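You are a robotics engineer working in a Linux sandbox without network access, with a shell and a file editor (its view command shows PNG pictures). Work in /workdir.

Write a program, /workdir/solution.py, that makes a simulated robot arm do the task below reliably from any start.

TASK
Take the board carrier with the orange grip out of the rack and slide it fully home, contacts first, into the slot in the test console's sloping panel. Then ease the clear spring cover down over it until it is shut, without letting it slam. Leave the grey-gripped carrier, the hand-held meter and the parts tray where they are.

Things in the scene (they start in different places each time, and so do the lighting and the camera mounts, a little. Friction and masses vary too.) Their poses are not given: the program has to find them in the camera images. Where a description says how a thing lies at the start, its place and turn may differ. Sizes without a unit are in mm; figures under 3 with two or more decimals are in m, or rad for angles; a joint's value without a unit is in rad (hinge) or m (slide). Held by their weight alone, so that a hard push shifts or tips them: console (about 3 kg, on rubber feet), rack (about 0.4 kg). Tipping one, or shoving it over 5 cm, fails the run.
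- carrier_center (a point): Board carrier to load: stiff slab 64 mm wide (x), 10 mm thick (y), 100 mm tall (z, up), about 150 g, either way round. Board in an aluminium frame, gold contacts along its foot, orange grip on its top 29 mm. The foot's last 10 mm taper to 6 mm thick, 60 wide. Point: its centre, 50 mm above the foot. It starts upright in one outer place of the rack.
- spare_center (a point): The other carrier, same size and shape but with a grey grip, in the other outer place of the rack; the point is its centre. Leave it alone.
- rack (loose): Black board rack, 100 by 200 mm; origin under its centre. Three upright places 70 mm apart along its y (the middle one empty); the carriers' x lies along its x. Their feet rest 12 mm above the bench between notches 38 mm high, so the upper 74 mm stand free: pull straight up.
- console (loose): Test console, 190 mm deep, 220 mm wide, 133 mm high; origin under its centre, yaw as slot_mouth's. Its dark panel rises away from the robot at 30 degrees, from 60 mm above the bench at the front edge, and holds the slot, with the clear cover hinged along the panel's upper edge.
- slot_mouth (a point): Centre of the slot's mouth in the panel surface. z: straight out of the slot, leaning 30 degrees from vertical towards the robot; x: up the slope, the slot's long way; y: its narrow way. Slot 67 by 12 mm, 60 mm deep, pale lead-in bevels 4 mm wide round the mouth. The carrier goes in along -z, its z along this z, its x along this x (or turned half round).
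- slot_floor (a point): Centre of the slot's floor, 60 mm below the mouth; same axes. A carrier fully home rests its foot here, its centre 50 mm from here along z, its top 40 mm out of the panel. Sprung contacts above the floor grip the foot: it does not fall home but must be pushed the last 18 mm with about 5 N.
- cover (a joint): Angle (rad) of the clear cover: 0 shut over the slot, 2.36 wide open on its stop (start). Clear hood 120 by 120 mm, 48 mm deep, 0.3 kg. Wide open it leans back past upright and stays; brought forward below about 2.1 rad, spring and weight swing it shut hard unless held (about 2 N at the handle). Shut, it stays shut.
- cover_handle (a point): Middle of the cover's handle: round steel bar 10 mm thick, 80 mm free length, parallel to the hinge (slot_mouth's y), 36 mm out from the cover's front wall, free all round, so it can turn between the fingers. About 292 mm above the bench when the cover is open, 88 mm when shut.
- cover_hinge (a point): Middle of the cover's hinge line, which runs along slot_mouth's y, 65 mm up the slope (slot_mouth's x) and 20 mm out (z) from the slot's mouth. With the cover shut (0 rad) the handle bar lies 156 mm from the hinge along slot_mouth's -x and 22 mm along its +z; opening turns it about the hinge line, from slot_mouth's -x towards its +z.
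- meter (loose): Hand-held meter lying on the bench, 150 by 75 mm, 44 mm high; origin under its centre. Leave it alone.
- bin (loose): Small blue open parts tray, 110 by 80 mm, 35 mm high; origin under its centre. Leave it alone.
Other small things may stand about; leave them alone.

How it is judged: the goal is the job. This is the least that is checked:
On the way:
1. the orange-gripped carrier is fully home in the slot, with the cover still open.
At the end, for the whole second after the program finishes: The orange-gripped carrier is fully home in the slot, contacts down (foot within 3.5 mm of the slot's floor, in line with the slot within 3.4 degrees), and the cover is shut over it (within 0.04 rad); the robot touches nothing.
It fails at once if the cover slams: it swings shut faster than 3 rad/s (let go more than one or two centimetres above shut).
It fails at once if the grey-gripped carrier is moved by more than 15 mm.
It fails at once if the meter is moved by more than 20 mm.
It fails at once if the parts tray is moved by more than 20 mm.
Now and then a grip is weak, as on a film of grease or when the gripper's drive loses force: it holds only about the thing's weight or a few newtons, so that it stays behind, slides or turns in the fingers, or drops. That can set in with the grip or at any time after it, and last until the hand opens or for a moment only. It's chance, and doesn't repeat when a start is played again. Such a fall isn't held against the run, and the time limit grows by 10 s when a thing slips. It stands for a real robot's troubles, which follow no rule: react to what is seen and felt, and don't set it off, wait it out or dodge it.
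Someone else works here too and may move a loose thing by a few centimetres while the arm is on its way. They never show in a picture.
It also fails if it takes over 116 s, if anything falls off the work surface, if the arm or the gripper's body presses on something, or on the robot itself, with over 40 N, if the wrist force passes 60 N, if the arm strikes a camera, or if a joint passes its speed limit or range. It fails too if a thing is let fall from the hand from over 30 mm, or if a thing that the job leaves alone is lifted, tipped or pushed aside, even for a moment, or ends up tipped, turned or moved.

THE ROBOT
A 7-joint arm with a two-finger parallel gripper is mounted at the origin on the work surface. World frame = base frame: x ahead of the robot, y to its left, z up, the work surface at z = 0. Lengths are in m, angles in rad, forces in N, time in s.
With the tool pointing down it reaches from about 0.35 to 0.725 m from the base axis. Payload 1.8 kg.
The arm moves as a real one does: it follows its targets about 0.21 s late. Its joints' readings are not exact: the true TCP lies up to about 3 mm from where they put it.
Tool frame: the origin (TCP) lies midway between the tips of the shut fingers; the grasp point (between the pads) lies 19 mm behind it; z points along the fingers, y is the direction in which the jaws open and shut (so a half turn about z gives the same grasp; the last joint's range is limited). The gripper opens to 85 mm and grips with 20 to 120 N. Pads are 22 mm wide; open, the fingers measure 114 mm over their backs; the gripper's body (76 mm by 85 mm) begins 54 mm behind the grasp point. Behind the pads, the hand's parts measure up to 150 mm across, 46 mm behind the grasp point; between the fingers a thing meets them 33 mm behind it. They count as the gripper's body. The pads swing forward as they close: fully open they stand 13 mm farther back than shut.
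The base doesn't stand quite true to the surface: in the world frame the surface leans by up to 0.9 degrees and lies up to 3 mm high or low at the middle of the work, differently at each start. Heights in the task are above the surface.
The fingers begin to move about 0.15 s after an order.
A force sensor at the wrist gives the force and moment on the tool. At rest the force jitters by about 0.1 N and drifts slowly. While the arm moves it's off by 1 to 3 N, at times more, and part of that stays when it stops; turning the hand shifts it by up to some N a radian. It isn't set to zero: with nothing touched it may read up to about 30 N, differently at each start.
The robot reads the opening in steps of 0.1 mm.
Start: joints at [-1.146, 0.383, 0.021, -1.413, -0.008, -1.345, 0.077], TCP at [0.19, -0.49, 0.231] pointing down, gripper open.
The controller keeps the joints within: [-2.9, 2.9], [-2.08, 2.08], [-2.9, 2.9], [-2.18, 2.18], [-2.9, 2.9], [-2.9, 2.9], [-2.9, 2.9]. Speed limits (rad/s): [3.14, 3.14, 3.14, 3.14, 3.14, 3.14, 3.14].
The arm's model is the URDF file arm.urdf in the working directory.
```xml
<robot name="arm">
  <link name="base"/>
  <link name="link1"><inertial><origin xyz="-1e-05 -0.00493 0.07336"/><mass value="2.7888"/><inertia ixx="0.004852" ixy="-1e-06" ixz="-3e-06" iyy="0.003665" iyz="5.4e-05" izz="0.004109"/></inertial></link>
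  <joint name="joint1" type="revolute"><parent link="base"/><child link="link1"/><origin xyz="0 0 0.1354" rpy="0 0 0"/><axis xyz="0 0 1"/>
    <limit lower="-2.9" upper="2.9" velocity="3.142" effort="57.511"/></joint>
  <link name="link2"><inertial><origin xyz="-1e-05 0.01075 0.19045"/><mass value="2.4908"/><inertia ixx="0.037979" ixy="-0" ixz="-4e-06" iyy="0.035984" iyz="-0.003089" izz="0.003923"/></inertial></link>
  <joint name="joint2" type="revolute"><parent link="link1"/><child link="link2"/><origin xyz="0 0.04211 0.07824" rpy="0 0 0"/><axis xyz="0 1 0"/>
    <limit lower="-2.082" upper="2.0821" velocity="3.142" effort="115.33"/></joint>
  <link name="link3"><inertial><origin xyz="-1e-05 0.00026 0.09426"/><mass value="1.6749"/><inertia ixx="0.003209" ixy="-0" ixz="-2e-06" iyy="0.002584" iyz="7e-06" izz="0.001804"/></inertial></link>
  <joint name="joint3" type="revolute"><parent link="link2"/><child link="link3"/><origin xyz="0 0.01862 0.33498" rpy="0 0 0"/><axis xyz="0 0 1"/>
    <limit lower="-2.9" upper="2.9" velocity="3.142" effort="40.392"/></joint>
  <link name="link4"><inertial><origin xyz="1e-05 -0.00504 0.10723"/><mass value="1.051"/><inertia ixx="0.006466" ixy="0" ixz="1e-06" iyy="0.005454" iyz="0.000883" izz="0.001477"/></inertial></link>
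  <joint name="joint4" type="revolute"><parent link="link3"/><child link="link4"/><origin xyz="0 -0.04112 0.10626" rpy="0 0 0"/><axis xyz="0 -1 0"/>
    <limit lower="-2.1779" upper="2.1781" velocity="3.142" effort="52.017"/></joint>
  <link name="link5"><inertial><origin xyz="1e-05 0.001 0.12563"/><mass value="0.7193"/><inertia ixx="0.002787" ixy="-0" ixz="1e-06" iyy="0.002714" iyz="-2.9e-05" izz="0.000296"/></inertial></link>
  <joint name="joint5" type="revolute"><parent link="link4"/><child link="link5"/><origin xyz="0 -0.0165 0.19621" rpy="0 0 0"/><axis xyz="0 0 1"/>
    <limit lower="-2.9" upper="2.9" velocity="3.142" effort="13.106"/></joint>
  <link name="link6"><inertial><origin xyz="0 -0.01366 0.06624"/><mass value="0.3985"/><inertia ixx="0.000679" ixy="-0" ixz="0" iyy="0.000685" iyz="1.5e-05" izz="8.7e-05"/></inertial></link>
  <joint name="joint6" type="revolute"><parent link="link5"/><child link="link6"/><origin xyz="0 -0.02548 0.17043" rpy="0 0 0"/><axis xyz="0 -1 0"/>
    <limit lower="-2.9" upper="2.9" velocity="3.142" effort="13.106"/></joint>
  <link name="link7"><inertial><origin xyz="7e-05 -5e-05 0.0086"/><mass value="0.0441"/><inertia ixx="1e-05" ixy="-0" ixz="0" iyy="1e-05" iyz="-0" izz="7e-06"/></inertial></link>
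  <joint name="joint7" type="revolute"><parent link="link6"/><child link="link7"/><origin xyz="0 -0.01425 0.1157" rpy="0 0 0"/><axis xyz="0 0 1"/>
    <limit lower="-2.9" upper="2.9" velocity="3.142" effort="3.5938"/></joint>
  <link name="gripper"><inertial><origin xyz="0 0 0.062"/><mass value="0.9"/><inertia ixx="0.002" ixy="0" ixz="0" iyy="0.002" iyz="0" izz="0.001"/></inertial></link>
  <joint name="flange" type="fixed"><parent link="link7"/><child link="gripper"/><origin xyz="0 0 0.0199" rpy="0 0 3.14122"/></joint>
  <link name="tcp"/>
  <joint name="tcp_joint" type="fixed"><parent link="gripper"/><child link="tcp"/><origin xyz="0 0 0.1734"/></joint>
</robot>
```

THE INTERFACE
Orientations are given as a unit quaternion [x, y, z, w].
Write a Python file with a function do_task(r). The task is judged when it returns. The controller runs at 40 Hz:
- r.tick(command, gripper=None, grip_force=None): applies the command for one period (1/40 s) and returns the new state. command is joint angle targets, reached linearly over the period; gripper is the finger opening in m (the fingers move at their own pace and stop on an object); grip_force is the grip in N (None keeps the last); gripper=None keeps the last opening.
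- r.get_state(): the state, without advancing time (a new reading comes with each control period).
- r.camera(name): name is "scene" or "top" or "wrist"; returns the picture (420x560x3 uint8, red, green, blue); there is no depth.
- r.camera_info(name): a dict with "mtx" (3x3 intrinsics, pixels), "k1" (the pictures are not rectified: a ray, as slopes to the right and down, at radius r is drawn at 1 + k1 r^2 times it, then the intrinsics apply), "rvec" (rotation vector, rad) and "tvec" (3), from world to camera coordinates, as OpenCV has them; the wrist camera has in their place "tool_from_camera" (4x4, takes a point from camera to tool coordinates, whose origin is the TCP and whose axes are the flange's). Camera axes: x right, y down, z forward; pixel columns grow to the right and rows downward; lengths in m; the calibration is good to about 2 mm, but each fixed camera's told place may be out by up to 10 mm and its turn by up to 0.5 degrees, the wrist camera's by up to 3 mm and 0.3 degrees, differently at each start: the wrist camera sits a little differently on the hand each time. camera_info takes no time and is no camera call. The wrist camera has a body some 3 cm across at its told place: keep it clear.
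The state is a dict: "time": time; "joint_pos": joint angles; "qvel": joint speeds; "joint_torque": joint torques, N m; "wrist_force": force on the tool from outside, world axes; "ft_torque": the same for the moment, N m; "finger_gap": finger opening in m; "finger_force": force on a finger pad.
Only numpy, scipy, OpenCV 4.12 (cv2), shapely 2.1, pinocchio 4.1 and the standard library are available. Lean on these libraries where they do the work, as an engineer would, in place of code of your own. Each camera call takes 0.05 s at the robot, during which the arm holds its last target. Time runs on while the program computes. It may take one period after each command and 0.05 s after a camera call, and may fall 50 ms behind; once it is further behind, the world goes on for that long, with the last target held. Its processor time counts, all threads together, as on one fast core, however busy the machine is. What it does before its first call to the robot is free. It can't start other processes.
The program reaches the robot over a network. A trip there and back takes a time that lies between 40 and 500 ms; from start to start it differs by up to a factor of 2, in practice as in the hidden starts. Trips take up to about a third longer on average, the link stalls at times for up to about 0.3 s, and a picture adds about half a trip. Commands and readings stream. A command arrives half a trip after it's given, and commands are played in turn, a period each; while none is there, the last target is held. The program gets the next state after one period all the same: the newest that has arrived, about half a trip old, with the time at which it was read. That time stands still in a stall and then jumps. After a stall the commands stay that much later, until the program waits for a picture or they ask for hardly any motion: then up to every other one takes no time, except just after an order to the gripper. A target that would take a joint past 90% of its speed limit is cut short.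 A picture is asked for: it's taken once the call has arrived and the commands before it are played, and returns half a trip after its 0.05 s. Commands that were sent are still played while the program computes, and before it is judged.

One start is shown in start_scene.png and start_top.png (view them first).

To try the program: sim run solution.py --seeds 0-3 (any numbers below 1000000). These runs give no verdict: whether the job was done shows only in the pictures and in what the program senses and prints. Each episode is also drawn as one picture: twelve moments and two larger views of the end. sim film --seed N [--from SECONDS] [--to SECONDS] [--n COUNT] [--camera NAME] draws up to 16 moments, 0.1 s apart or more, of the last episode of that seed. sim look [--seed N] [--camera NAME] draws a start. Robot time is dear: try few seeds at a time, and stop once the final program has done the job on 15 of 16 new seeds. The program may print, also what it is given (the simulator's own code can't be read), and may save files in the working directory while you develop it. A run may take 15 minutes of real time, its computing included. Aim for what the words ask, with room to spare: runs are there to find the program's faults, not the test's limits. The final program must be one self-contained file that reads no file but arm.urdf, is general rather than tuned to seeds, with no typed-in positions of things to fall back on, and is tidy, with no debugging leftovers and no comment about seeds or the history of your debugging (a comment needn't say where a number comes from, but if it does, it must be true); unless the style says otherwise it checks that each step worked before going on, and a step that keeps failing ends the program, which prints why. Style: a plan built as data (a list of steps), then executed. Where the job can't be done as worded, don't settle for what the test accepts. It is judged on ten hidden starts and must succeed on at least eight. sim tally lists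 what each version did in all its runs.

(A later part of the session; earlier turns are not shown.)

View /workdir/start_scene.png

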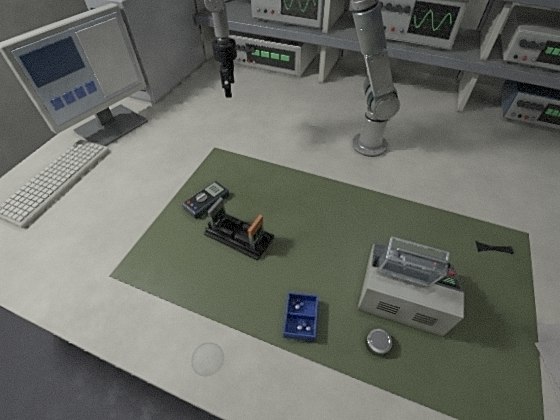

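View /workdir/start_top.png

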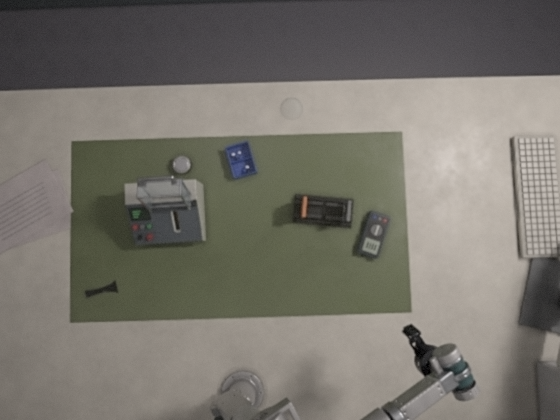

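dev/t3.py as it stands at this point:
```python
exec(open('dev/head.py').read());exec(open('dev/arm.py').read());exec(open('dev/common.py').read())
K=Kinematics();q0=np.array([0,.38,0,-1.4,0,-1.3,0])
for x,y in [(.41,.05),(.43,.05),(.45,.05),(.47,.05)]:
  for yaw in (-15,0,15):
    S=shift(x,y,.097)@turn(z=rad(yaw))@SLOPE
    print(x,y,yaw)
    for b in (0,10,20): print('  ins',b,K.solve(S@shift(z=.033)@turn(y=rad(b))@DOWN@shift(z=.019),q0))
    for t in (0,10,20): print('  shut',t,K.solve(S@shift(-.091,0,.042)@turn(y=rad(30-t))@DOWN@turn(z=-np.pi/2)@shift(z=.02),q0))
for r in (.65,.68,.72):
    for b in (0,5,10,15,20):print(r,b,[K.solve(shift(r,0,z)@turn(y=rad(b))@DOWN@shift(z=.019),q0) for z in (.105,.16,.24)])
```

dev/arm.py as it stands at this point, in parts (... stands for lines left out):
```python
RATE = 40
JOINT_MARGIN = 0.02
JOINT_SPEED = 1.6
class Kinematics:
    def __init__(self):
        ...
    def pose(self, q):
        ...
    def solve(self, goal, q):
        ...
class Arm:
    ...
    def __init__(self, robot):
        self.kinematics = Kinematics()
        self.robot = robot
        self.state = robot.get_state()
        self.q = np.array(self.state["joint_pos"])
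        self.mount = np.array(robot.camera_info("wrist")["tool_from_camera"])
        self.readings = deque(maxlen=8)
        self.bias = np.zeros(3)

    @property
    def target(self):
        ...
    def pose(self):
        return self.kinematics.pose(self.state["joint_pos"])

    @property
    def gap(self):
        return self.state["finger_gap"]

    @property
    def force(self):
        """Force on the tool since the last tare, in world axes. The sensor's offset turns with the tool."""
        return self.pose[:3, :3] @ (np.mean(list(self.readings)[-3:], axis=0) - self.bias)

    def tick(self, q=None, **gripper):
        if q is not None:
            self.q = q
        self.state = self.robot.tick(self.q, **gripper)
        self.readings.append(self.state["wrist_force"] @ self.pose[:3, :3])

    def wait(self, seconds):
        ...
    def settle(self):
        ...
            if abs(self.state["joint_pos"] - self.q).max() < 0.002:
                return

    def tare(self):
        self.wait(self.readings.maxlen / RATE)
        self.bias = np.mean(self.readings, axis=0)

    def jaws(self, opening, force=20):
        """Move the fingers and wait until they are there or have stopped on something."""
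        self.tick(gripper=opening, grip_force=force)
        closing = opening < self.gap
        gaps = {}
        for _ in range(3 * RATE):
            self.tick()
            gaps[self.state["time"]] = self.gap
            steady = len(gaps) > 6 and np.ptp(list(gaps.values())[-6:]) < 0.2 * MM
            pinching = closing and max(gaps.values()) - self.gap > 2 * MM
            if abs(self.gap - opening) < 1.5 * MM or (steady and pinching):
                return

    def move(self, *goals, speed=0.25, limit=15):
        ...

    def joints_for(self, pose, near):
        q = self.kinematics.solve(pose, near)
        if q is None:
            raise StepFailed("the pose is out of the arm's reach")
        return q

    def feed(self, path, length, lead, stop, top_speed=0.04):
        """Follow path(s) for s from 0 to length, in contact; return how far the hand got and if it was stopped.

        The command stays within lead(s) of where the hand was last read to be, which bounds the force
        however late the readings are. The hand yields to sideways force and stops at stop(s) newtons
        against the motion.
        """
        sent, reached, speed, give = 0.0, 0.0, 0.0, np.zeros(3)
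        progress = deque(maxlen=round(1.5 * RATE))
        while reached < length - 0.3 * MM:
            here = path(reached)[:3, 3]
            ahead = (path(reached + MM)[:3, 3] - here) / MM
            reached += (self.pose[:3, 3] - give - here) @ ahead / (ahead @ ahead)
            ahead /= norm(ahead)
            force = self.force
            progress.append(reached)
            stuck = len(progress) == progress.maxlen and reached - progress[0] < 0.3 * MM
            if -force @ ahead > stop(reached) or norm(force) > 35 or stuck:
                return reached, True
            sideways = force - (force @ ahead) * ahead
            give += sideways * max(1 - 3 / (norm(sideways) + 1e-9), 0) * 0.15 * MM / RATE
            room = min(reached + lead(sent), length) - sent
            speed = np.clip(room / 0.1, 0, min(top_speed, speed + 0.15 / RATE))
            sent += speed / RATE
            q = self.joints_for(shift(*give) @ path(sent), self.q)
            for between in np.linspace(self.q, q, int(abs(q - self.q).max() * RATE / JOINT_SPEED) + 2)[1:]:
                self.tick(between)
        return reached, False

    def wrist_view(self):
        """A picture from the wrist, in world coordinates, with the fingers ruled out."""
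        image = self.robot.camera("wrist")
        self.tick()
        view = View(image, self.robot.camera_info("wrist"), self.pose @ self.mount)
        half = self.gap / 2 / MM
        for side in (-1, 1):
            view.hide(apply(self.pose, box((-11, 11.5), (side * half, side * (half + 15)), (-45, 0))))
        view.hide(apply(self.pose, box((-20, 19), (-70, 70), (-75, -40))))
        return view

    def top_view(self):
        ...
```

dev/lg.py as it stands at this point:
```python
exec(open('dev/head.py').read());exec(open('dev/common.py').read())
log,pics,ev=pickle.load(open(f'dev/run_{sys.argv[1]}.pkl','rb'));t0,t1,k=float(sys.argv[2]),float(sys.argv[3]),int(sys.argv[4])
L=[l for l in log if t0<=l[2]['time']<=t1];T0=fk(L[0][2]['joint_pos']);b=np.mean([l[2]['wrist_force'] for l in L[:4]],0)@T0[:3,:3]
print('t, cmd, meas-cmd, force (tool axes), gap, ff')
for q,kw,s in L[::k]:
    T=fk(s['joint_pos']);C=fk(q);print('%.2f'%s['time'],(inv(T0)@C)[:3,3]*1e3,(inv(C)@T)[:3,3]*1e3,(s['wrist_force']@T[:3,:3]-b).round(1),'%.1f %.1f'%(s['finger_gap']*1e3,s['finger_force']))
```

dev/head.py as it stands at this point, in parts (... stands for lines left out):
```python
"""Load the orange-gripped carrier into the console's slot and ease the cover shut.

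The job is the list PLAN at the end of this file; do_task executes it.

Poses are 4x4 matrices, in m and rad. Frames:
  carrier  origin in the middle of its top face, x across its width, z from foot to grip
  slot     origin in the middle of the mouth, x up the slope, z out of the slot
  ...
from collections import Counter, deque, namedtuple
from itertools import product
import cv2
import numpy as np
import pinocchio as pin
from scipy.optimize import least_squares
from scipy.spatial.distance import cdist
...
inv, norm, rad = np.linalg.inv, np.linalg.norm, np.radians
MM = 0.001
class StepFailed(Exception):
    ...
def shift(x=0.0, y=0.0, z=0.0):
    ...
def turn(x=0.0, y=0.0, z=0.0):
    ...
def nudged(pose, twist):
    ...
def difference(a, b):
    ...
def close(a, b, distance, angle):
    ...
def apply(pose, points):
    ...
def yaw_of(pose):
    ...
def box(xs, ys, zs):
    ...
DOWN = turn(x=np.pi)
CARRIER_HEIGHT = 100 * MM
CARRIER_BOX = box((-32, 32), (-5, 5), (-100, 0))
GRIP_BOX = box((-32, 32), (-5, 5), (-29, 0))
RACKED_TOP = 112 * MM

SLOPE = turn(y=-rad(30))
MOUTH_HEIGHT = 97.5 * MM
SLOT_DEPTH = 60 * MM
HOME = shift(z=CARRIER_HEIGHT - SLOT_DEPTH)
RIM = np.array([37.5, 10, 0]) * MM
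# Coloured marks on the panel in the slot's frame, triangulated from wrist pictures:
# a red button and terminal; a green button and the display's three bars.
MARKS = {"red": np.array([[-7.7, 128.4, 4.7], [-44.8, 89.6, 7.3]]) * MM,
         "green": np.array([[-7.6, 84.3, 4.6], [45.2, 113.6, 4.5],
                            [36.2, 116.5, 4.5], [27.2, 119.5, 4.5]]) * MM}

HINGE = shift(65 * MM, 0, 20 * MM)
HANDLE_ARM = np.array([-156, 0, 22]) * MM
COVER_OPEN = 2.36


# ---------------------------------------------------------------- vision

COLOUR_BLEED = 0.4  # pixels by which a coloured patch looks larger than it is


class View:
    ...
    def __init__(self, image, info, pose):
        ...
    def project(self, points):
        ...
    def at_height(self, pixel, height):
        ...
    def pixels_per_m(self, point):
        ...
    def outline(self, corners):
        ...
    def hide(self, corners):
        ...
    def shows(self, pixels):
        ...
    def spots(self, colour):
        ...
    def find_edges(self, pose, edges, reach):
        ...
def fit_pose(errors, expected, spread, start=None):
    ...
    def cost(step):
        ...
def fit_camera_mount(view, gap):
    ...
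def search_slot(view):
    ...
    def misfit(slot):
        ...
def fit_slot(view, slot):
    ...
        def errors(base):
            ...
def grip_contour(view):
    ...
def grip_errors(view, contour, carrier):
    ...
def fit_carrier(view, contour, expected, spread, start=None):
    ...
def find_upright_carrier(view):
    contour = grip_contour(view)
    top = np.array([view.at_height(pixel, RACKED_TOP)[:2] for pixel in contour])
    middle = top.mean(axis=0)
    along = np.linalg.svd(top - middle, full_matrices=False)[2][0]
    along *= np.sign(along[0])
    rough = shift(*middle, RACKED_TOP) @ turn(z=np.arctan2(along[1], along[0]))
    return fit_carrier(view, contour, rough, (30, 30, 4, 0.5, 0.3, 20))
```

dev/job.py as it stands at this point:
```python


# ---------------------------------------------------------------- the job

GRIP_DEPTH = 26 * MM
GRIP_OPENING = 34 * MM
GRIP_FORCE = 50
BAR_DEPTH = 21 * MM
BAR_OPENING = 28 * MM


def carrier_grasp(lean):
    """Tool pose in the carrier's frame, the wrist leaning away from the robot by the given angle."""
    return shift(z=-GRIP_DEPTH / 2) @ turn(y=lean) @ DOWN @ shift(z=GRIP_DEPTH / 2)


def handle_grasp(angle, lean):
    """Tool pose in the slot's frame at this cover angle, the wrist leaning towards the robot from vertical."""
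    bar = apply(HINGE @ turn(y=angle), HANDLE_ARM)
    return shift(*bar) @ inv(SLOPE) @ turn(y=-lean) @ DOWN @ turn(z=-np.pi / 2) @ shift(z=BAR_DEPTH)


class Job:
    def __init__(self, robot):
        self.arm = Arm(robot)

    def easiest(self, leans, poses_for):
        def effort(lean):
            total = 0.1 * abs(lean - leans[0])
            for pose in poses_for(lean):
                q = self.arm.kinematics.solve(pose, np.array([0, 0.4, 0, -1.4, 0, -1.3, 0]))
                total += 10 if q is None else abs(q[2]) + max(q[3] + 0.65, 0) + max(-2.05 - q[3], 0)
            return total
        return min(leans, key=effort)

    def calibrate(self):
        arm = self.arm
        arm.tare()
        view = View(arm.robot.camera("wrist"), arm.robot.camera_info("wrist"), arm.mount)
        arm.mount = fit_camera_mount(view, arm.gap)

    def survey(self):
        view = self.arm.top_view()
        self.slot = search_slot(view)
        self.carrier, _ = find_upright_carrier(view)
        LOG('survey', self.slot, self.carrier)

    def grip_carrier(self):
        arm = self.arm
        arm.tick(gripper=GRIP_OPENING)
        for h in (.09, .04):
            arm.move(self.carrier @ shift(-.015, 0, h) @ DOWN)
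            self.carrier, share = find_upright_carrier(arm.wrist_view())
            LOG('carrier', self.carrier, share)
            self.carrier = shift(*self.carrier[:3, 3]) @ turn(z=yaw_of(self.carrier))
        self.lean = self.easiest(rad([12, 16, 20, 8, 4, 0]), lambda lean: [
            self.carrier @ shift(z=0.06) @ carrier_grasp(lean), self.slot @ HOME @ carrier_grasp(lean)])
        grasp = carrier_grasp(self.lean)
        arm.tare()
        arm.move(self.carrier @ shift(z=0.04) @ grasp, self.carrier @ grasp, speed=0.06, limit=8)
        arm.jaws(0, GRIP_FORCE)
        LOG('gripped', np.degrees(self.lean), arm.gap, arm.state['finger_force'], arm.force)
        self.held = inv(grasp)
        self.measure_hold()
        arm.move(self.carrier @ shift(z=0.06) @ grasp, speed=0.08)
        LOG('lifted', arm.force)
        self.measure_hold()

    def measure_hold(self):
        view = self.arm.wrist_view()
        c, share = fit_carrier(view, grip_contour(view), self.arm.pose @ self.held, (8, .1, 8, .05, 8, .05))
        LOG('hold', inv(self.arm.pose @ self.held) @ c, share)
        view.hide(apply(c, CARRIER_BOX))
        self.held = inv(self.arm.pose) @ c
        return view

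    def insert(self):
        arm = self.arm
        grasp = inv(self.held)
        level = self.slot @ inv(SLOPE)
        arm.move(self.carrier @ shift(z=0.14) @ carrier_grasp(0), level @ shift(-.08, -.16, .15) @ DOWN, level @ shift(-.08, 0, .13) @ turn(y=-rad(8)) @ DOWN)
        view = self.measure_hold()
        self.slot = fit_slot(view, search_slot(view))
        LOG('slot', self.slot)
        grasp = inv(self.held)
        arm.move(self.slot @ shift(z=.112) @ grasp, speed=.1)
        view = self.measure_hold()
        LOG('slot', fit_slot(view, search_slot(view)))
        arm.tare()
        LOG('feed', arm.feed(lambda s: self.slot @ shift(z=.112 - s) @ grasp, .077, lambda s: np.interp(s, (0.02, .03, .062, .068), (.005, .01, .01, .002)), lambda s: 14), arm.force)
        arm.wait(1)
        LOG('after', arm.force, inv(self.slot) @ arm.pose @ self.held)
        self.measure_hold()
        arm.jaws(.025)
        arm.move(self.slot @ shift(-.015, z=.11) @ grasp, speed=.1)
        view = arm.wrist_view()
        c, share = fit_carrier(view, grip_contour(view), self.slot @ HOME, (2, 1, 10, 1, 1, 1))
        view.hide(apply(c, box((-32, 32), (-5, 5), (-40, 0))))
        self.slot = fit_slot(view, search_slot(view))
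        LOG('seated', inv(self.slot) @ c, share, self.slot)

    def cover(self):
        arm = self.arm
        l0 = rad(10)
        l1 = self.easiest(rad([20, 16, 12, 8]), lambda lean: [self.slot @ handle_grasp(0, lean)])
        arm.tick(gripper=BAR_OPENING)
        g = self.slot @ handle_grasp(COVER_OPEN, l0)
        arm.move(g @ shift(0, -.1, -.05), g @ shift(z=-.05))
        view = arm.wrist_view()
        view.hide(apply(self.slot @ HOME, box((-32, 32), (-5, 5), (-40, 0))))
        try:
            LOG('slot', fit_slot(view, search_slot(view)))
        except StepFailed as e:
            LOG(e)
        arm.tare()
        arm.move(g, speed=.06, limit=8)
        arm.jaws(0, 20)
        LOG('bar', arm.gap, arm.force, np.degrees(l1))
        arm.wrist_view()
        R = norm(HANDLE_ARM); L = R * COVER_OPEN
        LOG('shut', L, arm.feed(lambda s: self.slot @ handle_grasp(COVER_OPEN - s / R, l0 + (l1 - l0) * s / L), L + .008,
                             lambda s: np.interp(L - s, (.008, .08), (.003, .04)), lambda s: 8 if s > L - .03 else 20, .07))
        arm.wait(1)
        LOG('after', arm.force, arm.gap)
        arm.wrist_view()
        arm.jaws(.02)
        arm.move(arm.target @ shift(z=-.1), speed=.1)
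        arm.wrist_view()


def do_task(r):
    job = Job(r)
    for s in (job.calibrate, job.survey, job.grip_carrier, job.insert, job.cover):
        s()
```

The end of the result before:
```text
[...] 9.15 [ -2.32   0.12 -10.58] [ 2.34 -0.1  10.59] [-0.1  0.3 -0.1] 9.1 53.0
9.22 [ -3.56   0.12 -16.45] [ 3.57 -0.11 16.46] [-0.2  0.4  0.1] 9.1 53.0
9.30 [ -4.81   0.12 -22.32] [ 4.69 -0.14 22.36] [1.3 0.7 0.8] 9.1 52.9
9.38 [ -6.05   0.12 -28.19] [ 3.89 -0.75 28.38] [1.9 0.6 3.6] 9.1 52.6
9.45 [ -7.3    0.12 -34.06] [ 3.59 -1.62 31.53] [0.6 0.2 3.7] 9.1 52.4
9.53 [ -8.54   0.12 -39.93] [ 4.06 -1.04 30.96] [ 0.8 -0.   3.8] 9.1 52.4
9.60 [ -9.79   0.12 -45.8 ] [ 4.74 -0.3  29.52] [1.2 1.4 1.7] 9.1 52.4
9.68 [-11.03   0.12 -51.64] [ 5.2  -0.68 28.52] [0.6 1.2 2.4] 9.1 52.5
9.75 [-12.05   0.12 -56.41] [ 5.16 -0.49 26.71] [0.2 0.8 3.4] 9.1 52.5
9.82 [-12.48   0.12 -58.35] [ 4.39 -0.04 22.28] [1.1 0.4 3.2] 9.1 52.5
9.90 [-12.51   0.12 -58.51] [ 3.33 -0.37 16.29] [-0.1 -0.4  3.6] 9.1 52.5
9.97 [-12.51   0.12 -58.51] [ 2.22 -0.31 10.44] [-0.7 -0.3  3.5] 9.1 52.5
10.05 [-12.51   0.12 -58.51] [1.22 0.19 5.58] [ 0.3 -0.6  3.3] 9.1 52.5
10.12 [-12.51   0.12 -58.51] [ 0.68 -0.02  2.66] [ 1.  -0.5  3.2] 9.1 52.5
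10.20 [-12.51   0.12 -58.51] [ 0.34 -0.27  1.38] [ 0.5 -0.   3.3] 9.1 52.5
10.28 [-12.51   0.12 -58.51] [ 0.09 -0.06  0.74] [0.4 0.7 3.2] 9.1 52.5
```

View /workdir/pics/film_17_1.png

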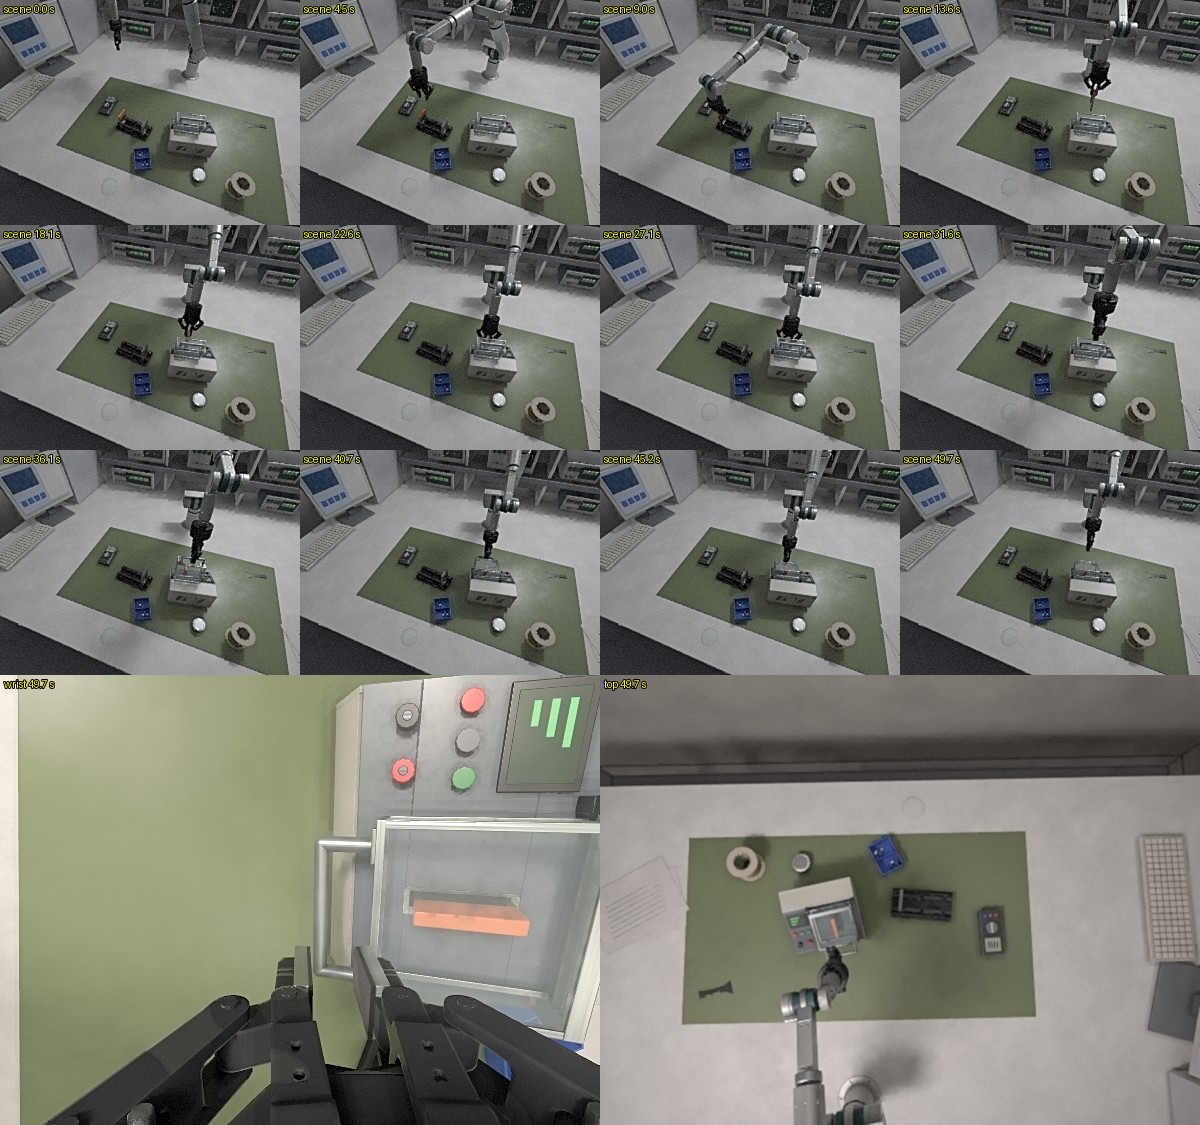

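```bash
cd /workdir; python3 - <<'E'
s=open('dev/arm.py').read()
a=s.index("    def feed(");b=s.index("    def wrist_view")
s=s[:a]+'''    def feed(self, path, length, lead, stop, top_speed=0.04):
        """Follow path(s) for s from 0 to length, expecting contact.

        The command stays within lead(s) of where the hand was last read to be, which bounds the force
        however late the readings are. Ends early on a lasting force of stop newtons against the motion,
        or when a held thing leaves the fingers. Returns how far the hand got and whether it met a stop.
        """
        sent, reached, speed, pressed, held = 0.0, 0.0, 0.0, 0, self.holding
        progress = deque(maxlen=2 * RATE)
        while reached < length - 0.5 * MM and (self.holding or not held):
            here = path(reached)[:3, 3]
            ahead = (path(reached + MM)[:3, 3] - here) / MM
            reached += (self.pose[:3, 3] - here) @ ahead / (ahead @ ahead)
            progress.append(reached)
            pressed = pressed + 1 if -self.force @ ahead > stop or norm(self.force) > 25 else 0
            stuck = len(progress) == progress.maxlen and reached - progress[0] < 0.3 * MM
            if pressed > 0.3 * RATE or stuck:
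                return reached, True
            room = 0 if pressed else min(reached + lead(sent), length) - sent
            speed = np.clip(room / 0.1, 0, min(top_speed, speed + 0.15 / RATE))
            sent += speed / RATE
            q = self.joints_for(path(sent), self.q)
            for between in np.linspace(self.q, q, int(abs(q - self.q).max() * RATE / JOINT_SPEED) + 2)[1:]:
                self.tick(between)
        return reached, False

    def push(self, direction, length, lead, stop):
        """Feed along a straight line; lead is a table of (distance, lead) in mm."""
        start, (distances, leads) = self.target, np.transpose(lead) * MM
        self.tare()
        return self.feed(lambda s: shift(*direction * s) @ start, length,
                         lambda s: np.interp(s, distances, leads), stop)

'''+s[b:]
s=s.replace('''    @property
    def force(self):''','''    @property
    def holding(self):
        """Whether the fingers were told to shut and something keeps them apart."""
        return self.opening == 0 and self.gap > 5 * MM

    @property
    def force(self):''')
s=s.replace("        self.bias = np.zeros(3)\n","        self.bias = np.zeros(3)\n        self.opening, self.grip_force = self.gap, 20\n")
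s=s.replace("def tick(self, q=None, **gripper):","def tick(self, q=None):").replace("self.robot.tick(self.q, **gripper)","self.robot.tick(self.q, **self.order)\n        self.order = {}")
s=s.replace("self.opening, self.grip_force = self.gap, 20","self.opening = self.gap\n        self.order = {}")
s=s.replace('''    def jaws(self, opening, force=20):
        """Move the fingers and wait until they are there or have stopped on something."""
        self.tick(gripper=opening, grip_force=force)
''','''    def start_jaws(self, opening, force=20):
        self.opening, self.order = opening, {"gripper": opening, "grip_force": force}

    def jaws(self, opening, force=20):
        """Move the fingers and wait until they are there or have stopped on something."""
        self.start_jaws(opening, force)
''')
open('dev/arm.py','w').write(s)
s=open('dev/head.py').read()
s=s.replace('''felt."""

''','''felt."""


class GripSlipped(StepFailed):
    """The carrier is still in the fingers, but not held well enough to go on."""


class CarrierLost(StepFailed):
    """The carrier has left the fingers."""


class NotHome(StepFailed):
    """The carrier stands in the slot short of its floor."""

''',1)
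s=s.replace("HOME = shift(z=CARRIER_HEIGHT - SLOT_DEPTH)","HOME_TOP = CARRIER_HEIGHT - SLOT_DEPTH").replace("COVER_OPEN = 2.36","COVER_OPEN = 2.36\nCOVER_TIPS = 2.1")
open('dev/head.py','w').write(s)
E
cat > dev/job.py <<'E'


# ---------------------------------------------------------------- the job

GRIP_DEPTH = 28 * MM
GRIP_OPENING = 34 * MM
GRIP_FORCE = 50
BAR_DEPTH = 18 * MM
BAR_OPENING = 28 * MM
RELEASE_OPENING = 21 * MM
LIFT = 52 * MM
STAND_OFF = 12 * MM
EASY_POSTURE = np.array([0, 0.4, 0, -1.4, 0, -1.3, 0])


def carrier_grasp(lean):
    """Tool pose in the carrier's frame, the wrist leaning away from the robot by the given angle."""
    return shift(z=-GRIP_DEPTH / 2) @ turn(y=lean) @ DOWN @ shift(z=GRIP_DEPTH / 2)


def handle_grasp(angle, lean):
    """Tool pose in the slot's frame at this cover angle, the wrist leaning towards the robot from vertical."""
    bar = apply(HINGE @ turn(y=angle), HANDLE_ARM)
    return shift(*bar) @ inv(SLOPE) @ turn(y=-lean) @ DOWN @ turn(z=-np.pi / 2) @ shift(z=BAR_DEPTH)


class Job:
    """The steps of the job and what they have found out. Each step checks its own outcome."""

    def __init__(self, robot):
        self.arm = Arm(robot)
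        self.slot = None     # the slot's pose
        self.racked = None   # the carrier's pose in the rack
        self.lean = 0.0      # the wrist's lean on the carrier
        self.hold = None     # the carrier's pose in the tool's frame
        self.top = None      # how far the carrier's top stands out of the slot
        self.cover = COVER_OPEN

    def effort(self, poses):
        """How close these tool poses bring the arm to being fully folded or stretched."""
        solutions = [self.arm.kinematics.solve(pose, EASY_POSTURE) for pose in poses]
        return sum(10 if q is None else abs(q[2]) + max(q[3] + 0.65, 0) + max(-2.05 - q[3], 0) for q in solutions)

    def easiest_lean(self, degrees, poses_for):
        """The lean that suits the arm's reach best, with a preference for the first."""
        return rad(min(degrees, key=lambda lean: self.effort(poses_for(rad(lean))) + 0.002 * abs(lean - degrees[0])))

    def by_console(self, x, y, z):
        """A tool-down pose at this level offset from the slot's mouth."""
        return self.slot @ inv(SLOPE) @ shift(x, y, z) @ DOWN

    def way_to_console(self):
        """Over the spare carrier and round the front of the open cover."""
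        return [self.racked @ shift(-0.04, 0, 0.115) @ DOWN, self.by_console(-0.08, -0.17, 0.14)]

    def panel_viewpoint(self):
        return self.by_console(-0.08, 0, 0.13) @ turn(y=rad(8))

    def sight_slot(self, view):
        """Update the slot's pose, and say whether the console is still where it was last seen."""
        before, self.slot = self.slot, fit_slot(view, search_slot(view))
        LOG('slot', self.slot)
        return close(before, self.slot, 3 * MM, rad(1.5))

    def measure_hold(self):
        """Update the carrier's pose in the fingers; return the picture, with the carrier ruled out."""
        arm = self.arm
        view = arm.wrist_view()
        if not arm.holding:
            raise CarrierLost("the carrier is not in the fingers")
        contour = grip_contour(view)
        expected = arm.pose @ inv(carrier_grasp(self.lean))
        fits = [fit_carrier(view, contour, expected, (8, 0.1, 10, 0.05, 12, 0.05), start)
                for start in (arm.pose @ self.hold, arm.pose @ inv(carrier_grasp(self.lean - rad(25))))]
        carrier, share = max(fits, key=lambda fit: fit[1])
        LOG('hold', inv(expected) @ carrier, share, arm.gap, arm.state['finger_force'])
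        if share < 0.6:
            raise StepFailed("the carrier's outline in the fingers is unclear")
        self.hold = inv(arm.pose) @ carrier
        view.hide(apply(carrier, CARRIER_BOX))
        return view

    def require_firm_hold(self, distance, angle):
        if self.arm.state["finger_force"] < GRIP_FORCE / 2:
            raise GripSlipped("the fingers have lost their force")
        if not close(inv(self.hold), carrier_grasp(self.lean), distance, angle):
            raise GripSlipped("the carrier has moved in the fingers")

    def measure_top(self, view):
        """How far the carrier stands out of the slot, or None if it is not seen there."""
        contour = grip_contour(view)
        carrier, share = fit_carrier(view, contour, self.slot @ shift(z=HOME_TOP), (1, 0.4, 20, 0.4, 1, 0.7))
        x, y, top = (inv(self.slot) @ carrier)[:3, 3]
        LOG('top', inv(self.slot) @ carrier, share)
        return top if share > 0.6 and np.hypot(x, y) < 6 * MM and top > HOME_TOP - 10 * MM else None

    # ---- taking the carrier

    def calibrate(self):
        arm = self.arm
        arm.tare()
        arm.mount = fit_camera_mount(View(arm.robot.camera("wrist"), arm.robot.camera_info("wrist"), arm.mount), arm.gap)

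    def survey(self):
        view = self.arm.top_view()
        self.slot = search_slot(view)
        self.racked, _ = find_upright_carrier(view)
        LOG('survey', self.slot, self.racked)

    def sight_carrier(self):
        arm = self.arm
        arm.start_jaws(GRIP_OPENING)
        height = 0.09
        for _ in range(5):
            arm.move(self.racked @ shift(-0.025, 0, height) @ DOWN)
            before, (self.racked, share) = self.racked, find_upright_carrier(arm.wrist_view())
            LOG('carrier', self.racked, share)
            standing = share > 0.75 and abs(self.racked[2, 3] - RACKED_TOP) < 15 * MM
            if standing and height < 0.05 and close(before, self.racked, 6 * MM, rad(4)):
                return
            height = 0.04 if standing else 0.09
            if not standing:
                self.racked[2, 3] = RACKED_TOP
        raise StepFailed("the orange-gripped carrier is not seen standing in the rack")

    def grip_carrier(self):
        arm = self.arm
        self.lean = self.easiest_lean((12, 16, 20, 8, 4, 0, -4), lambda lean: [
            self.racked @ shift(z=LIFT) @ carrier_grasp(lean), self.slot @ shift(z=HOME_TOP) @ carrier_grasp(lean)])
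        grasp = self.racked @ carrier_grasp(self.lean)
        arm.tare()
        try:
            arm.move(shift(z=GRIP_DEPTH + 0.02) @ grasp, grasp, speed=0.05, limit=8)
            arm.jaws(0, GRIP_FORCE)
            LOG('gripped', np.degrees(self.lean), arm.gap, arm.state['finger_force'], arm.force)
            if not 7 * MM < arm.gap < 12 * MM:
                raise StepFailed("the fingers did not shut on the carrier's grip")
        except StepFailed:
            arm.jaws(GRIP_OPENING)
            arm.move(shift(z=LIFT) @ grasp, speed=0.1)
            raise
        self.hold = inv(carrier_grasp(self.lean))

    def lift_carrier(self):
        self.arm.move(shift(z=LIFT) @ self.racked @ carrier_grasp(self.lean), speed=0.08)
        self.measure_hold()
        self.require_firm_hold(6 * MM, rad(6))

    # ---- loading it

    def carry(self):
        self.arm.move(*self.way_to_console(), self.panel_viewpoint())

    def line_up(self):
        arm = self.arm
        arm.move(self.panel_viewpoint(), speed=0.1)
        self.sight_slot(self.measure_hold())
        for _ in range(3):
            self.require_firm_hold(18 * MM, rad(20))
            goal = self.slot @ shift(z=CARRIER_HEIGHT + STAND_OFF)
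            arm.move(goal @ inv(self.hold), speed=0.1)
            still = self.sight_slot(self.measure_hold())
            if still and close(goal, arm.pose @ self.hold, 4 * MM, rad(3)):
                return
        raise GripSlipped("the carrier does not stay in line with the slot")

    def insert(self):
        arm = self.arm
        start, travel = arm.target, (STAND_OFF + SLOT_DEPTH) / MM
        lead = [(5, 6), (9, 3.5), (26, 3.5), (32, 7), (travel - 12, 7), (travel - 4, 2)]
        _, stopped = arm.push(-self.slot[:3, 2], (travel + 7) * MM, lead, stop=10)
        LOG('pushed', _, stopped, arm.force)
        self.measure_hold()
        self.top = (inv(self.slot) @ arm.pose @ self.hold)[2, 3]
        if self.top > CARRIER_HEIGHT - SLOT_DEPTH / 2:
            arm.move(start, speed=0.05)
            raise StepFailed("the carrier caught at the slot's mouth")
        arm.move(shift(*self.slot[:3, 2] * MM) @ arm.target)
        arm.jaws(GRIP_OPENING)
        arm.move(start, speed=0.1)
        if not stopped or self.top > HOME_TOP + 6 * MM:
            raise NotHome("the slot's floor was not felt")

    def check_home(self):
        """From above the open cover's handle, the camera sees the carrier from the side."""
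        arm = self.arm
        above = self.handle_pose(COVER_OPEN) @ shift(z=-0.055)
        arm.start_jaws(BAR_OPENING)
        arm.move(above @ shift(y=-0.11), above)
        view = arm.wrist_view()
        self.sight_slot(view)
        top = self.measure_top(view)
        if top is None:
            raise StepFailed("the carrier is not seen in the slot")
        self.top = top
        if top > HOME_TOP + 3.5 * MM:
            raise NotHome(f"the carrier stands {(top - HOME_TOP) / MM:.0f} mm proud")

    # ---- shutting the cover

    def handle_lean(self, angle):
        """The lean that keeps the fingers' links clear of the open or the shut cover."""
        if angle > 0:
            return self.easiest_lean((10, 15, 20, 25), lambda lean: [
                self.slot @ handle_grasp(angle, lean) @ shift(z=-0.055)])
        for lean in rad((20, 16, 12, 8, 4)):
            if self.effort([self.slot @ handle_grasp(-0.05, lean)]) < (0.6 if lean > rad(13) else 1.1):
                return lean
        return 0.0

    def handle_pose(self, angle):
        return self.slot @ handle_grasp(angle, self.handle_lean(angle))

    def grip_handle(self):
        arm = self.arm
        arm.jaws(BAR_OPENING if self.cover > 0 else RELEASE_OPENING)
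        for _ in range(3):
            arm.move(self.handle_pose(self.cover) @ shift(z=-0.055 if self.cover > 0 else -0.12), speed=0.1)
            if self.sight_slot(arm.wrist_view()):
                break
        else:
            raise StepFailed("the console keeps moving")
        arm.tare()
        arm.move(self.handle_pose(self.cover), speed=0.05, limit=8)
        arm.jaws(0)
        LOG('bar', arm.gap, arm.state['finger_force'], arm.force)
        if not 7 * MM < arm.gap < 12 * MM or arm.state["finger_force"] < 10:
            raise StepFailed("the fingers have no firm hold on the cover's handle")

    def shut_cover(self):
        """Lead the handle round the hinge while it turns between the pads, the last stretch by feel."""
        arm, radius, start = self.arm, norm(HANDLE_ARM), self.cover
        leans = self.handle_lean(0), self.handle_lean(COVER_OPEN)
        near = min(start, 0.16)

        def arc(angle):
            return self.slot @ handle_grasp(angle, np.interp(angle, (0.3, COVER_OPEN), leans))

        arm.tare()
        swung, stopped = arm.feed(lambda s: arc(start - s / radius), (start - near) * radius,
                                  lambda s: 40 * MM, stop=18, top_speed=0.07)
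        angle = start - swung / radius
        if arm.holding and not stopped:
            arm.tare()
            swung, stopped = arm.feed(lambda s: arc(near - s / radius), near * radius + 8 * MM,
                                      lambda s: 4 * MM, stop=6)
            angle = near - swung / radius
        LOG('shut', angle, stopped, np.degrees(leans), arm.force, arm.gap, arm.state['finger_force'])
        if not arm.holding:
            self.cover = COVER_OPEN if angle > COVER_TIPS else 0.0
            arm.move(arm.target @ shift(z=-0.06), speed=0.1)
            raise StepFailed(f"the handle slipped out of the fingers with the cover at {angle:.2f} rad")
        if angle > 0.1:
            arm.move(*map(arc, np.linspace(angle, start, 30)), speed=0.07, limit=25)
            raise StepFailed(f"the cover is blocked at {angle:.2f} rad")
        self.cover = 0.0
        arm.move(arc(angle + 2 * MM / radius))
        if not stopped:
            raise StepFailed("the cover was not felt to meet the panel")

    def withdraw(self):
        arm = self.arm
        arm.jaws(RELEASE_OPENING)
        arm.wait(0.5)
        arm.settle()
        LOG('released', arm.force, arm.state['finger_force'], inv(arm.target) @ arm.pose)
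        arm.move(self.handle_pose(0) @ shift(z=-0.12), speed=0.06)
        if arm.state["finger_force"] > 1:
            raise StepFailed("the fingers still touch something")

    # ---- putting things right

    def put_back(self):
        """Stand the carrier in its place in the rack and let go, so that it can be gripped afresh."""
        arm = self.arm
        above = shift(z=LIFT) @ self.racked
        if norm(difference(arm.pose, above)[:2]) > 0.05:
            arm.move(self.panel_viewpoint(), *self.way_to_console()[::-1], speed=0.15)
            self.measure_hold()
        carrier = arm.pose @ self.hold
        above[2, 3] = min(above[2, 3], carrier[2, 3])
        arm.move(above @ inv(self.hold), speed=0.08)
        drop = (above[2, 3] - self.racked[2, 3]) / MM
        lowered, _ = arm.push(np.array([0, 0, -1]), drop * MM, [(drop - 15, 6), (drop - 5, 3)], stop=6)
        LOG('put back', drop, lowered, _)
        if arm.holding and drop - lowered / MM > 15:
            arm.move(above @ inv(self.hold), speed=0.05)
            self.measure_hold()
            raise GripSlipped("the carrier does not go back into the rack")
        arm.jaws(GRIP_OPENING)
        arm.move(shift(z=LIFT) @ arm.target, speed=0.1)

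    def find_lost_carrier(self):
        arm = self.arm
        arm.jaws(GRIP_OPENING)
        if norm(difference(arm.pose, self.slot)[:3]) < 0.17:
            arm.move(arm.target @ shift(z=-0.04), self.panel_viewpoint(), speed=0.1)
            view = arm.wrist_view()
            self.sight_slot(view)
            self.top = self.measure_top(view)
            if self.top is not None:
                raise NotHome("the carrier slid into the slot")
            arm.move(*self.way_to_console()[::-1])

    def press_home(self):
        """Push on the carrier's top with the shut fingertips."""
        arm = self.arm
        tips = shift(z=11 * MM * abs(np.sin(self.lean))) @ turn(y=self.lean) @ DOWN
        arm.start_jaws(0)
        arm.move(self.by_console(-0.05, 0, max(0.13, arm.target[2, 3] - self.slot[2, 3])), self.panel_viewpoint())
        self.sight_slot(arm.wrist_view())
        clear = self.slot @ shift(z=self.top + 0.04) @ tips
        arm.move(clear, self.slot @ shift(z=self.top + 10 * MM) @ tips, speed=0.1)
        _, stopped = arm.push(-self.slot[:3, 2], self.top - HOME_TOP + 16 * MM, [(0, 2.5)], stop=11)
        self.top = (inv(self.slot) @ arm.pose @ inv(tips))[2, 3]
        LOG('pressed', self.top, stopped, arm.force)
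        arm.move(clear, speed=0.1)
        if not stopped or self.top > HOME_TOP + 3.5 * MM:
            raise NotHome("pressing did not bring the carrier to the slot's floor")


# ---------------------------------------------------------------- the plan

Step = namedtuple("Step", "name action retry_from")

PLAN = [
    Step("calibrate the wrist camera", Job.calibrate, Job.calibrate),
    Step("survey the bench", Job.survey, Job.survey),
    Step("sight the carrier", Job.sight_carrier, Job.sight_carrier),
    Step("grip the carrier", Job.grip_carrier, Job.sight_carrier),
    Step("lift it out of the rack", Job.lift_carrier, Job.lift_carrier),
    Step("carry it to the console", Job.carry, Job.carry),
    Step("line it up with the slot", Job.line_up, Job.line_up),
    Step("slide it home", Job.insert, Job.line_up),
    Step("check that it is home", Job.check_home, Job.check_home),
    Step("grip the cover's handle", Job.grip_handle, Job.grip_handle),
    Step("ease the cover shut", Job.shut_cover, Job.grip_handle),
    Step("let go and withdraw", Job.withdraw, Job.withdraw),
]

# For each kind of trouble: the steps that put it right, and where the plan goes on after them.
REMEDIES = {
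    GripSlipped: ([Step("put the carrier back in the rack", Job.put_back, None)], Job.sight_carrier),
    CarrierLost: ([Step("look for the carrier", Job.find_lost_carrier, None)], Job.sight_carrier),
    NotHome: ([Step("press the carrier home", Job.press_home, None)], Job.check_home),
}
TRIES = 3


def plan_from(action):
    return PLAN[[step.action for step in PLAN].index(action):]


def do_task(r):
    job, steps, failures = Job(r), list(PLAN), Counter()
    while steps:
        step = steps[0]
        try:
            step.action(job)
            steps = steps[1:]
        except StepFailed as trouble:
            print(f"Could not {step.name}: {trouble}.")
            failures[step.name] += 1
            if failures[step.name] == TRIES:
                print(f"Giving up: that step has failed {TRIES} times. The job is not done.")
                return
            if type(trouble) in REMEDIES:
                remedy, resume = REMEDIES[type(trouble)]
                steps = remedy + plan_from(resume)
            elif step.retry_from:
                steps = plan_from(step.retry_from)
    print("Done: the carrier is home and the cover is shut.")
E
python3 - <<'E'
s=open('/workdir/dev/head.py').read()
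s=s.replace('''    return fit_carrier(view, contour, rough, (30, 30, 4, 0.5, 0.3, 20))
''','''    carrier, share = fit_carrier(view, contour, rough, (30, 30, 4, 0.5, 0.3, 20))
    return shift(*carrier[:3, 3]) @ turn(z=yaw_of(carrier)), share
''')
open('/workdir/dev/head.py','w').write(s)
E
cat > dev/build.sh <<'E'
cd /workdir; cat dev/head.py dev/arm.py dev/job.py dev/rec.py > dev/try.py; cat dev/head.py dev/arm.py dev/job.py | grep -v '^ *LOG(' > solution.py
E
sh dev/build.sh; sim run dev/try.py --seeds 2-7
```

```text
seed 2: ran (59.68 s, 0.39 s of it while the program computed)
  peaks (forces smoothed over 0.04 s; joint_speed as a share of its limit): {'wrist_N': 14.25, 'joint_speed': 0.48}; upsets: ['console was moved 19 mm at 15.6 s']
  printed:
    key 130008
    0.9 #1 survey [550.6 135.6  97.5 -10.  -30.   -0. ] [470.9 -29.3 114.7  -5.7   0.    0. ]
    4.5 #2 carrier [462.6 -32.5 113.2  -4.9   0.    0. ] 0.964
    6.1 #3 carrier [462.4 -32.5 112.6  -5.    0.    0. ] 1.0
    9.4 #3 gripped 12.0 0.0091 52.969 [1.34 0.02 0.82]
    11.2 #4 hold [-1.4 -0.  -2.1  0.  -0.8 -0. ] 0.9386 0.0091 52.5581
    14.3 #5 hold [-1.5  0.  -2.9 -0.  -0.2  0. ] 0.982 0.0091 52.5712
    14.3 #5 slot [538.9 128.2 100.6 -10.9 -30.   -0.1]
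    16.2 #6 hold [-1.2 -0.  -2.2 -0.  -0.   0. ] 0.982 0.0091 52.5819
    16.3 #6 slot [555.2 119.4 100.2 -10.9 -30.   -0.2]
    17.7 #7 hold [-1.6 -0.1 -2.8 -0.  -0.6 -0. ] 0.9909 0.0091 52.5787
    17.8 #7 slot [556.2 118.8  99.9 -10.9 -30.    0.2]
    27.9 #7 pushed 0.0752 True [-8.47  0.27 12.47]
    28.3 #8 hold [-1.1  0.  -1.7 -0.  -0.4  0. ] 0.9818 0.0091 54.8417
    36.4 #9 slot [557.4 119.5 100.8 -11.1 -30.1   0.2]
    36.4 #9 top [-1.1  0.1 38.1  0.3 -1.1  0.1] 1.0
    37.5 #10 slot [557.5 120.4 101.2 -10.9 -29.9   0.1]
    40.1 #10 bar 0.009 22.5574 [-1.72 -0.76 -0.43]
    50.8 #10 shut -0.0455 True [20. 10.] [-4.33  0.81  6.35] 0.009 24.5473
    55.4 #10 released [0.25 6.43 0.57] 0.0 [ 7.  -3.  -0.3 -0.7  0.5  0.2]
    Done: the carrier is home and the cover is shut.
seed 3: ran (92.8 s, 0.67 s of it while the program computed)
  peaks (forces smoothed over 0.04 s; joint_speed as a share of its limit): {'wrist_N': 14.33, 'joint_speed': 0.47}; upsets: ['console was moved 25 mm at 12.4 s']
  printed:
    key 770241
    0.7 #1 survey [569.3 194.2  97.5   0.  -30.    0. ] [ 551.3 -187.6  116.6  -17.1    0.     0. ]
    3.9 #2 carrier [ 549.5 -180.9  109.4  -19.7    0.     0. ] 1.0
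    5.4 #3 carrier [ 549.3 -181.   108.3  -19.8    0.     0. ] 0.9802
    8.6 #3 gripped 12.0 0.0091 53.0855 [-0.09 -0.    1.16]
    10.3 #4 hold [-1.4 -0.  -1.2  0.  -1.4 -0. ] 0.807 0.0091 52.723
    13.9 #5 hold [-0.4  0.1 -0.4 -0.   0.1  0. ] 0.9823 0.0091 52.7126
    13.9 #5 slot [558.4 220.7  97.    1.6 -30.6  -0.3]
    15.8 #6 hold [-1.  -0.1 -1.  -0.  -0.3 -0. ] 0.9911 0.0091 52.7173
    15.8 #6 slot [558.5 220.7  96.    1.6 -30.5  -0.1]
    24.6 #6 pushed 0.0741 True [-7.19 -1.84 11.22]
    25.0 #7 hold [-1.6 -0.3 -1.7 -0.  -1.1 -0. ] 0.991 0.0091 54.6789
    Could not check that it is home: too few of the panel's marks are in sight.
    34.8 #9 slot [559.  221.3  97.8   1.4 -30.    0.1]
    34.8 #9 top [-1.3 -0.1 38.3  0.5 -1.3 -0.1] 1.0
    36.2 #10 slot [559.1 220.8  97.7   1.3 -30.    0.1]
    38.7 #10 bar 0.009 22.5712 [-2.3  -0.73 -0.06]
    46.7 #10 shut 0.1705 True [20. 15.] [ 3.02 -6.75  0.04] 0.009 22.4065
    Could not ease the cover shut: the cover is blocked at 0.17 rad.
    55.5 #11 slot [559.3 219.8 104.6   1.  -30.3   0.3]
    56.5 #12 slot [558.7 221.1  96.9   1.2 -30.1   0.1]
    58.0 #13 slot [558.8 221.4  96.9   1.4 -30.    0. ]
    60.5 #13 bar 0.009 22.5469 [-2.47 -0.77 -0.46]
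    68.6 #13 shut 0.1678 True [20. 15.] [ 2.92 -6.08  0.39] 0.009 21.8778
    Could not ease the cover shut: the cover is blocked at 0.17 rad.
    76.4 #14 slot [559.3 221.2  98.4   1.6 -29.9   0. ]
    78.8 #14 bar 0.009 22.4741 [-3.7  -1.56 -0.32]
    89.2 #14 shut -0.0476 False [20. 15.] [-2.54 -0.3   3.42] 0.009 23.4839
    Could not ease the cover shut: the cover was not felt to meet the panel.
    Giving up: that step has failed 3 times. The job is not done.
seed 4: ran (12.67 s, 0.05 s of it while the program computed)
  peaks (forces smoothed over 0.04 s; joint_speed as a share of its limit): {'wrist_N': 2.33, 'joint_speed': 0.16}
  printed:
    key 581328
    0.8 #1 survey [561.6  66.   97.5 -12.  -30.    0. ] [ 447.1 -277.3  114.8  -11.5    0.     0. ]
    3.3 #2 carrier [ 448.7 -285.6  115.4  -11.2    0.     0. ] 0.9911
    4.9 #3 carrier [ 449.4 -283.9  112.8  -11.3    0.     0. ] 0.8131
    8.1 #3 gripped 12.0 0.0092 53.3958 [ 1.   -0.13  0.31]
    9.8 #4 hold [-0.6  0.   1.8  0.   0.3  0. ] 0.5905 0.0092 53.0159
    Could not lift it out of the rack: the carrier's outline in the fingers is unclear.
    10.5 #5 hold [-0.6  0.   1.7  0.   0.3  0. ] 0.5962 0.0092 53.016
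    Could not lift it out of the rack: the carrier's outline in the fingers is unclear.
    11.2 #6 hold [-0.6  0.   1.8  0.   0.3  0. ] 0.5922 0.0092 53.0161
    Could not lift it out of the rack: the carrier's outline in the fingers is unclear.
    Giving up: that step has failed 3 times. The job is not done.
seed 5: ran (60.3 s, 0.32 s of it while the program computed)
  peaks (forces smoothed over 0.04 s; joint_speed as a share of its limit): {'wrist_N': 13.93, 'joint_speed': 0.48}
  printed:
    key 453780
    1.0 #1 survey [522.1 230.3  97.5  -8.  -30.    0. ] [ 502.2 -169.   116.6  -24.     0.     0. ]
    4.3 #2 carrier [ 500.2 -172.   108.6  -22.5    0.     0. ] 0.9908
    6.1 #3 carrier [ 499.8 -172.   107.5  -22.4    0.     0. ] 0.9902
    9.5 #3 gripped 12.0 0.0092 53.7809 [ 1.33 -0.11  2.74]
    11.4 #4 hold [-0.6 -0.   1.9  0.  -2.2 -0. ] 0.9091 0.0092 53.3738
    15.3 #5 hold [-1.  -0.2  0.3 -0.  -0.6 -0. ] 0.9908 0.0092 53.3783
    15.4 #5 slot [523.6 227.9 101.8  -6.  -29.7   0.1]
    17.4 #6 hold [-0.7 -0.2  0.6 -0.  -0.3 -0. ] 0.7719 0.0092 53.3838
    17.5 #6 slot [523.7 228.2 101.7  -6.  -30.    0.3]
    28.3 #6 pushed 0.0754 True [-8.82 -1.18 10.69]
    28.8 #7 hold [-0.7 -0.2  1.2 -0.  -0.8 -0. ] 0.7909 0.0092 55.5286
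    36.7 #8 slot [524.5 229.1 101.9  -5.9 -30.    0.2]
    36.7 #8 top [-0.5 -0.5 39.8  0.3 -1.8 -0. ] 1.0
    37.9 #9 slot [523.5 229.9 100.6  -6.1 -29.9   0.3]
    40.6 #9 bar 0.009 22.8121 [0.6  0.04 0.83]
    51.4 #9 shut -0.0024 True [20. 10.] [-4.06 -0.77  7.42] 0.009 21.4269
    56.0 #9 released [ 0.4   7.69 -0.38] 1.2951 [ 7.  -4.2 -0.8 -0.8  0.5  0.2]
    Done: the carrier is home and the cover is shut.
seed 6: ran (13.68 s, 0.06 s of it while the program computed)
  peaks (forces smoothed over 0.04 s; joint_speed as a share of its limit): {'wrist_N': 1.92, 'joint_speed': 0.17}
  printed:
    key 707785
    0.8 #1 survey [535.7 202.9  97.5  -2.  -30.   -0. ] [ 562.3 -110.6  116.6   -8.4    0.     0. ]
    4.3 #2 carrier [ 560.9 -110.7  111.7   -7.7    0.     0. ] 0.9901
    5.8 #3 carrier [ 562.1 -111.1  111.5   -7.7    0.     0. ] 0.9619
    9.1 #3 gripped 12.0 0.0092 53.72 [-0.56  0.31  0.13]
    10.8 #4 hold [-0.7 -0.1  1.7  0.  -3.3 -0. ] 0.5769 0.0097 22.177
    Could not lift it out of the rack: the carrier's outline in the fingers is unclear.
    11.5 #5 hold [-0.7 -0.   1.7  0.  -3.2 -0. ] 0.5556 0.0097 22.1768
    Could not lift it out of the rack: the carrier's outline in the fingers is unclear.
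    12.2 #6 hold [-0.8 -0.1  1.7  0.  -3.4 -0. ] 0.5556 0.0097 22.1771
    Could not lift it out of the rack: the carrier's outline in the fingers is unclear.
    Giving up: that step has failed 3 times. The job is not done.
seed 7: ran (78.91 s, 0.42 s of it while the program computed)
  peaks (forces smoothed over 0.04 s; joint_speed as a share of its limit): {'wrist_N': 27.92, 'joint_speed': 0.72}
  printed:
    key 156091
    0.8 #1 survey [443.   90.7  97.5  -6.  -30.   -0. ] [ 513.8 -254.6  114.3    8.2    0.     0. ]
    3.7 #2 carrier [ 509.3 -252.7  111.5    6.7    0.     0. ] 0.9911
    5.4 #3 carrier [ 508.  -252.9  108.5    6.9    0.     0. ] 0.9412
    9.2 #3 gripped 20.0 0.0092 53.2428 [ 0.87  0.38 -0.44]
    10.9 #4 hold [-1.2 -0.2  0.  -0.   0.2 -0. ] 0.9439 0.0092 52.8747
    14.8 #5 hold [-0.3 -0.1  1.7  0.   0.8 -0. ] 1.0 0.0092 52.8786
    14.8 #5 slot [436.9  91.  101.6  -7.5 -30.3  -0. ]
    16.6 #6 hold [0.6 0.  2.7 0.  0.9 0. ] 1.0 0.0092 52.8713
    16.7 #6 slot [437.5  90.9 101.1  -7.5 -30.4   0.1]
    26.6 #6 pushed 0.0746 True [-11.52   0.55  12.45]
    26.9 #7 hold [-0.7 -0.2  1.  -0.  -0.5 -0. ] 0.9252 0.0092 55.1276
    34.4 #8 slot [437.9  90.2 101.2  -8.  -30.1   0.1]
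    34.4 #8 top [-0.4 -0.7 38.   1.  -1.1 -0.6] 1.0
    35.6 #9 slot [436.9  91.1 101.   -8.1 -30.3  -0.5]
    38.1 #9 bar 0.009 22.72 [0.91 0.84 0.87]
    46.4 #9 shut 0.1642 True [12. 10.] [ 2.39 -7.46 -0.61] 0.009 20.176
    Could not ease the cover shut: the cover is blocked at 0.16 rad.
    55.4 #10 slot [439.3  93.1 101.4  -8.6 -30.1  -0.2]
    56.7 #11 slot [439.5  93.1 101.1  -8.7 -30.1  -0.1]
    59.2 #11 bar 0.009 22.8063 [-0.09 -0.    0.48]
    70.0 #11 shut -0.0125 True [12. 10.] [-2.29  1.51  8.29] 0.009 21.9019
    74.5 #11 released [-0.7   6.91  0.15] 0.0 [ 1.5 -0.8 -0.1  0.   0.   0. ]
    Done: the carrier is home and the cover is shut.
seed 2 drawn, picture: /workdir/pics/film_23_2.png
seed 3 drawn, picture: /workdir/pics/film_23_3.png
seed 4 drawn, picture: /workdir/pics/film_23_4.png
seed 5 drawn, picture: /workdir/pics/film_23_5.png
seed 6 drawn, picture: /workdir/pics/film_23_6.png
seed 7 drawn, picture: /workdir/pics/film_23_7.png
6 run
```

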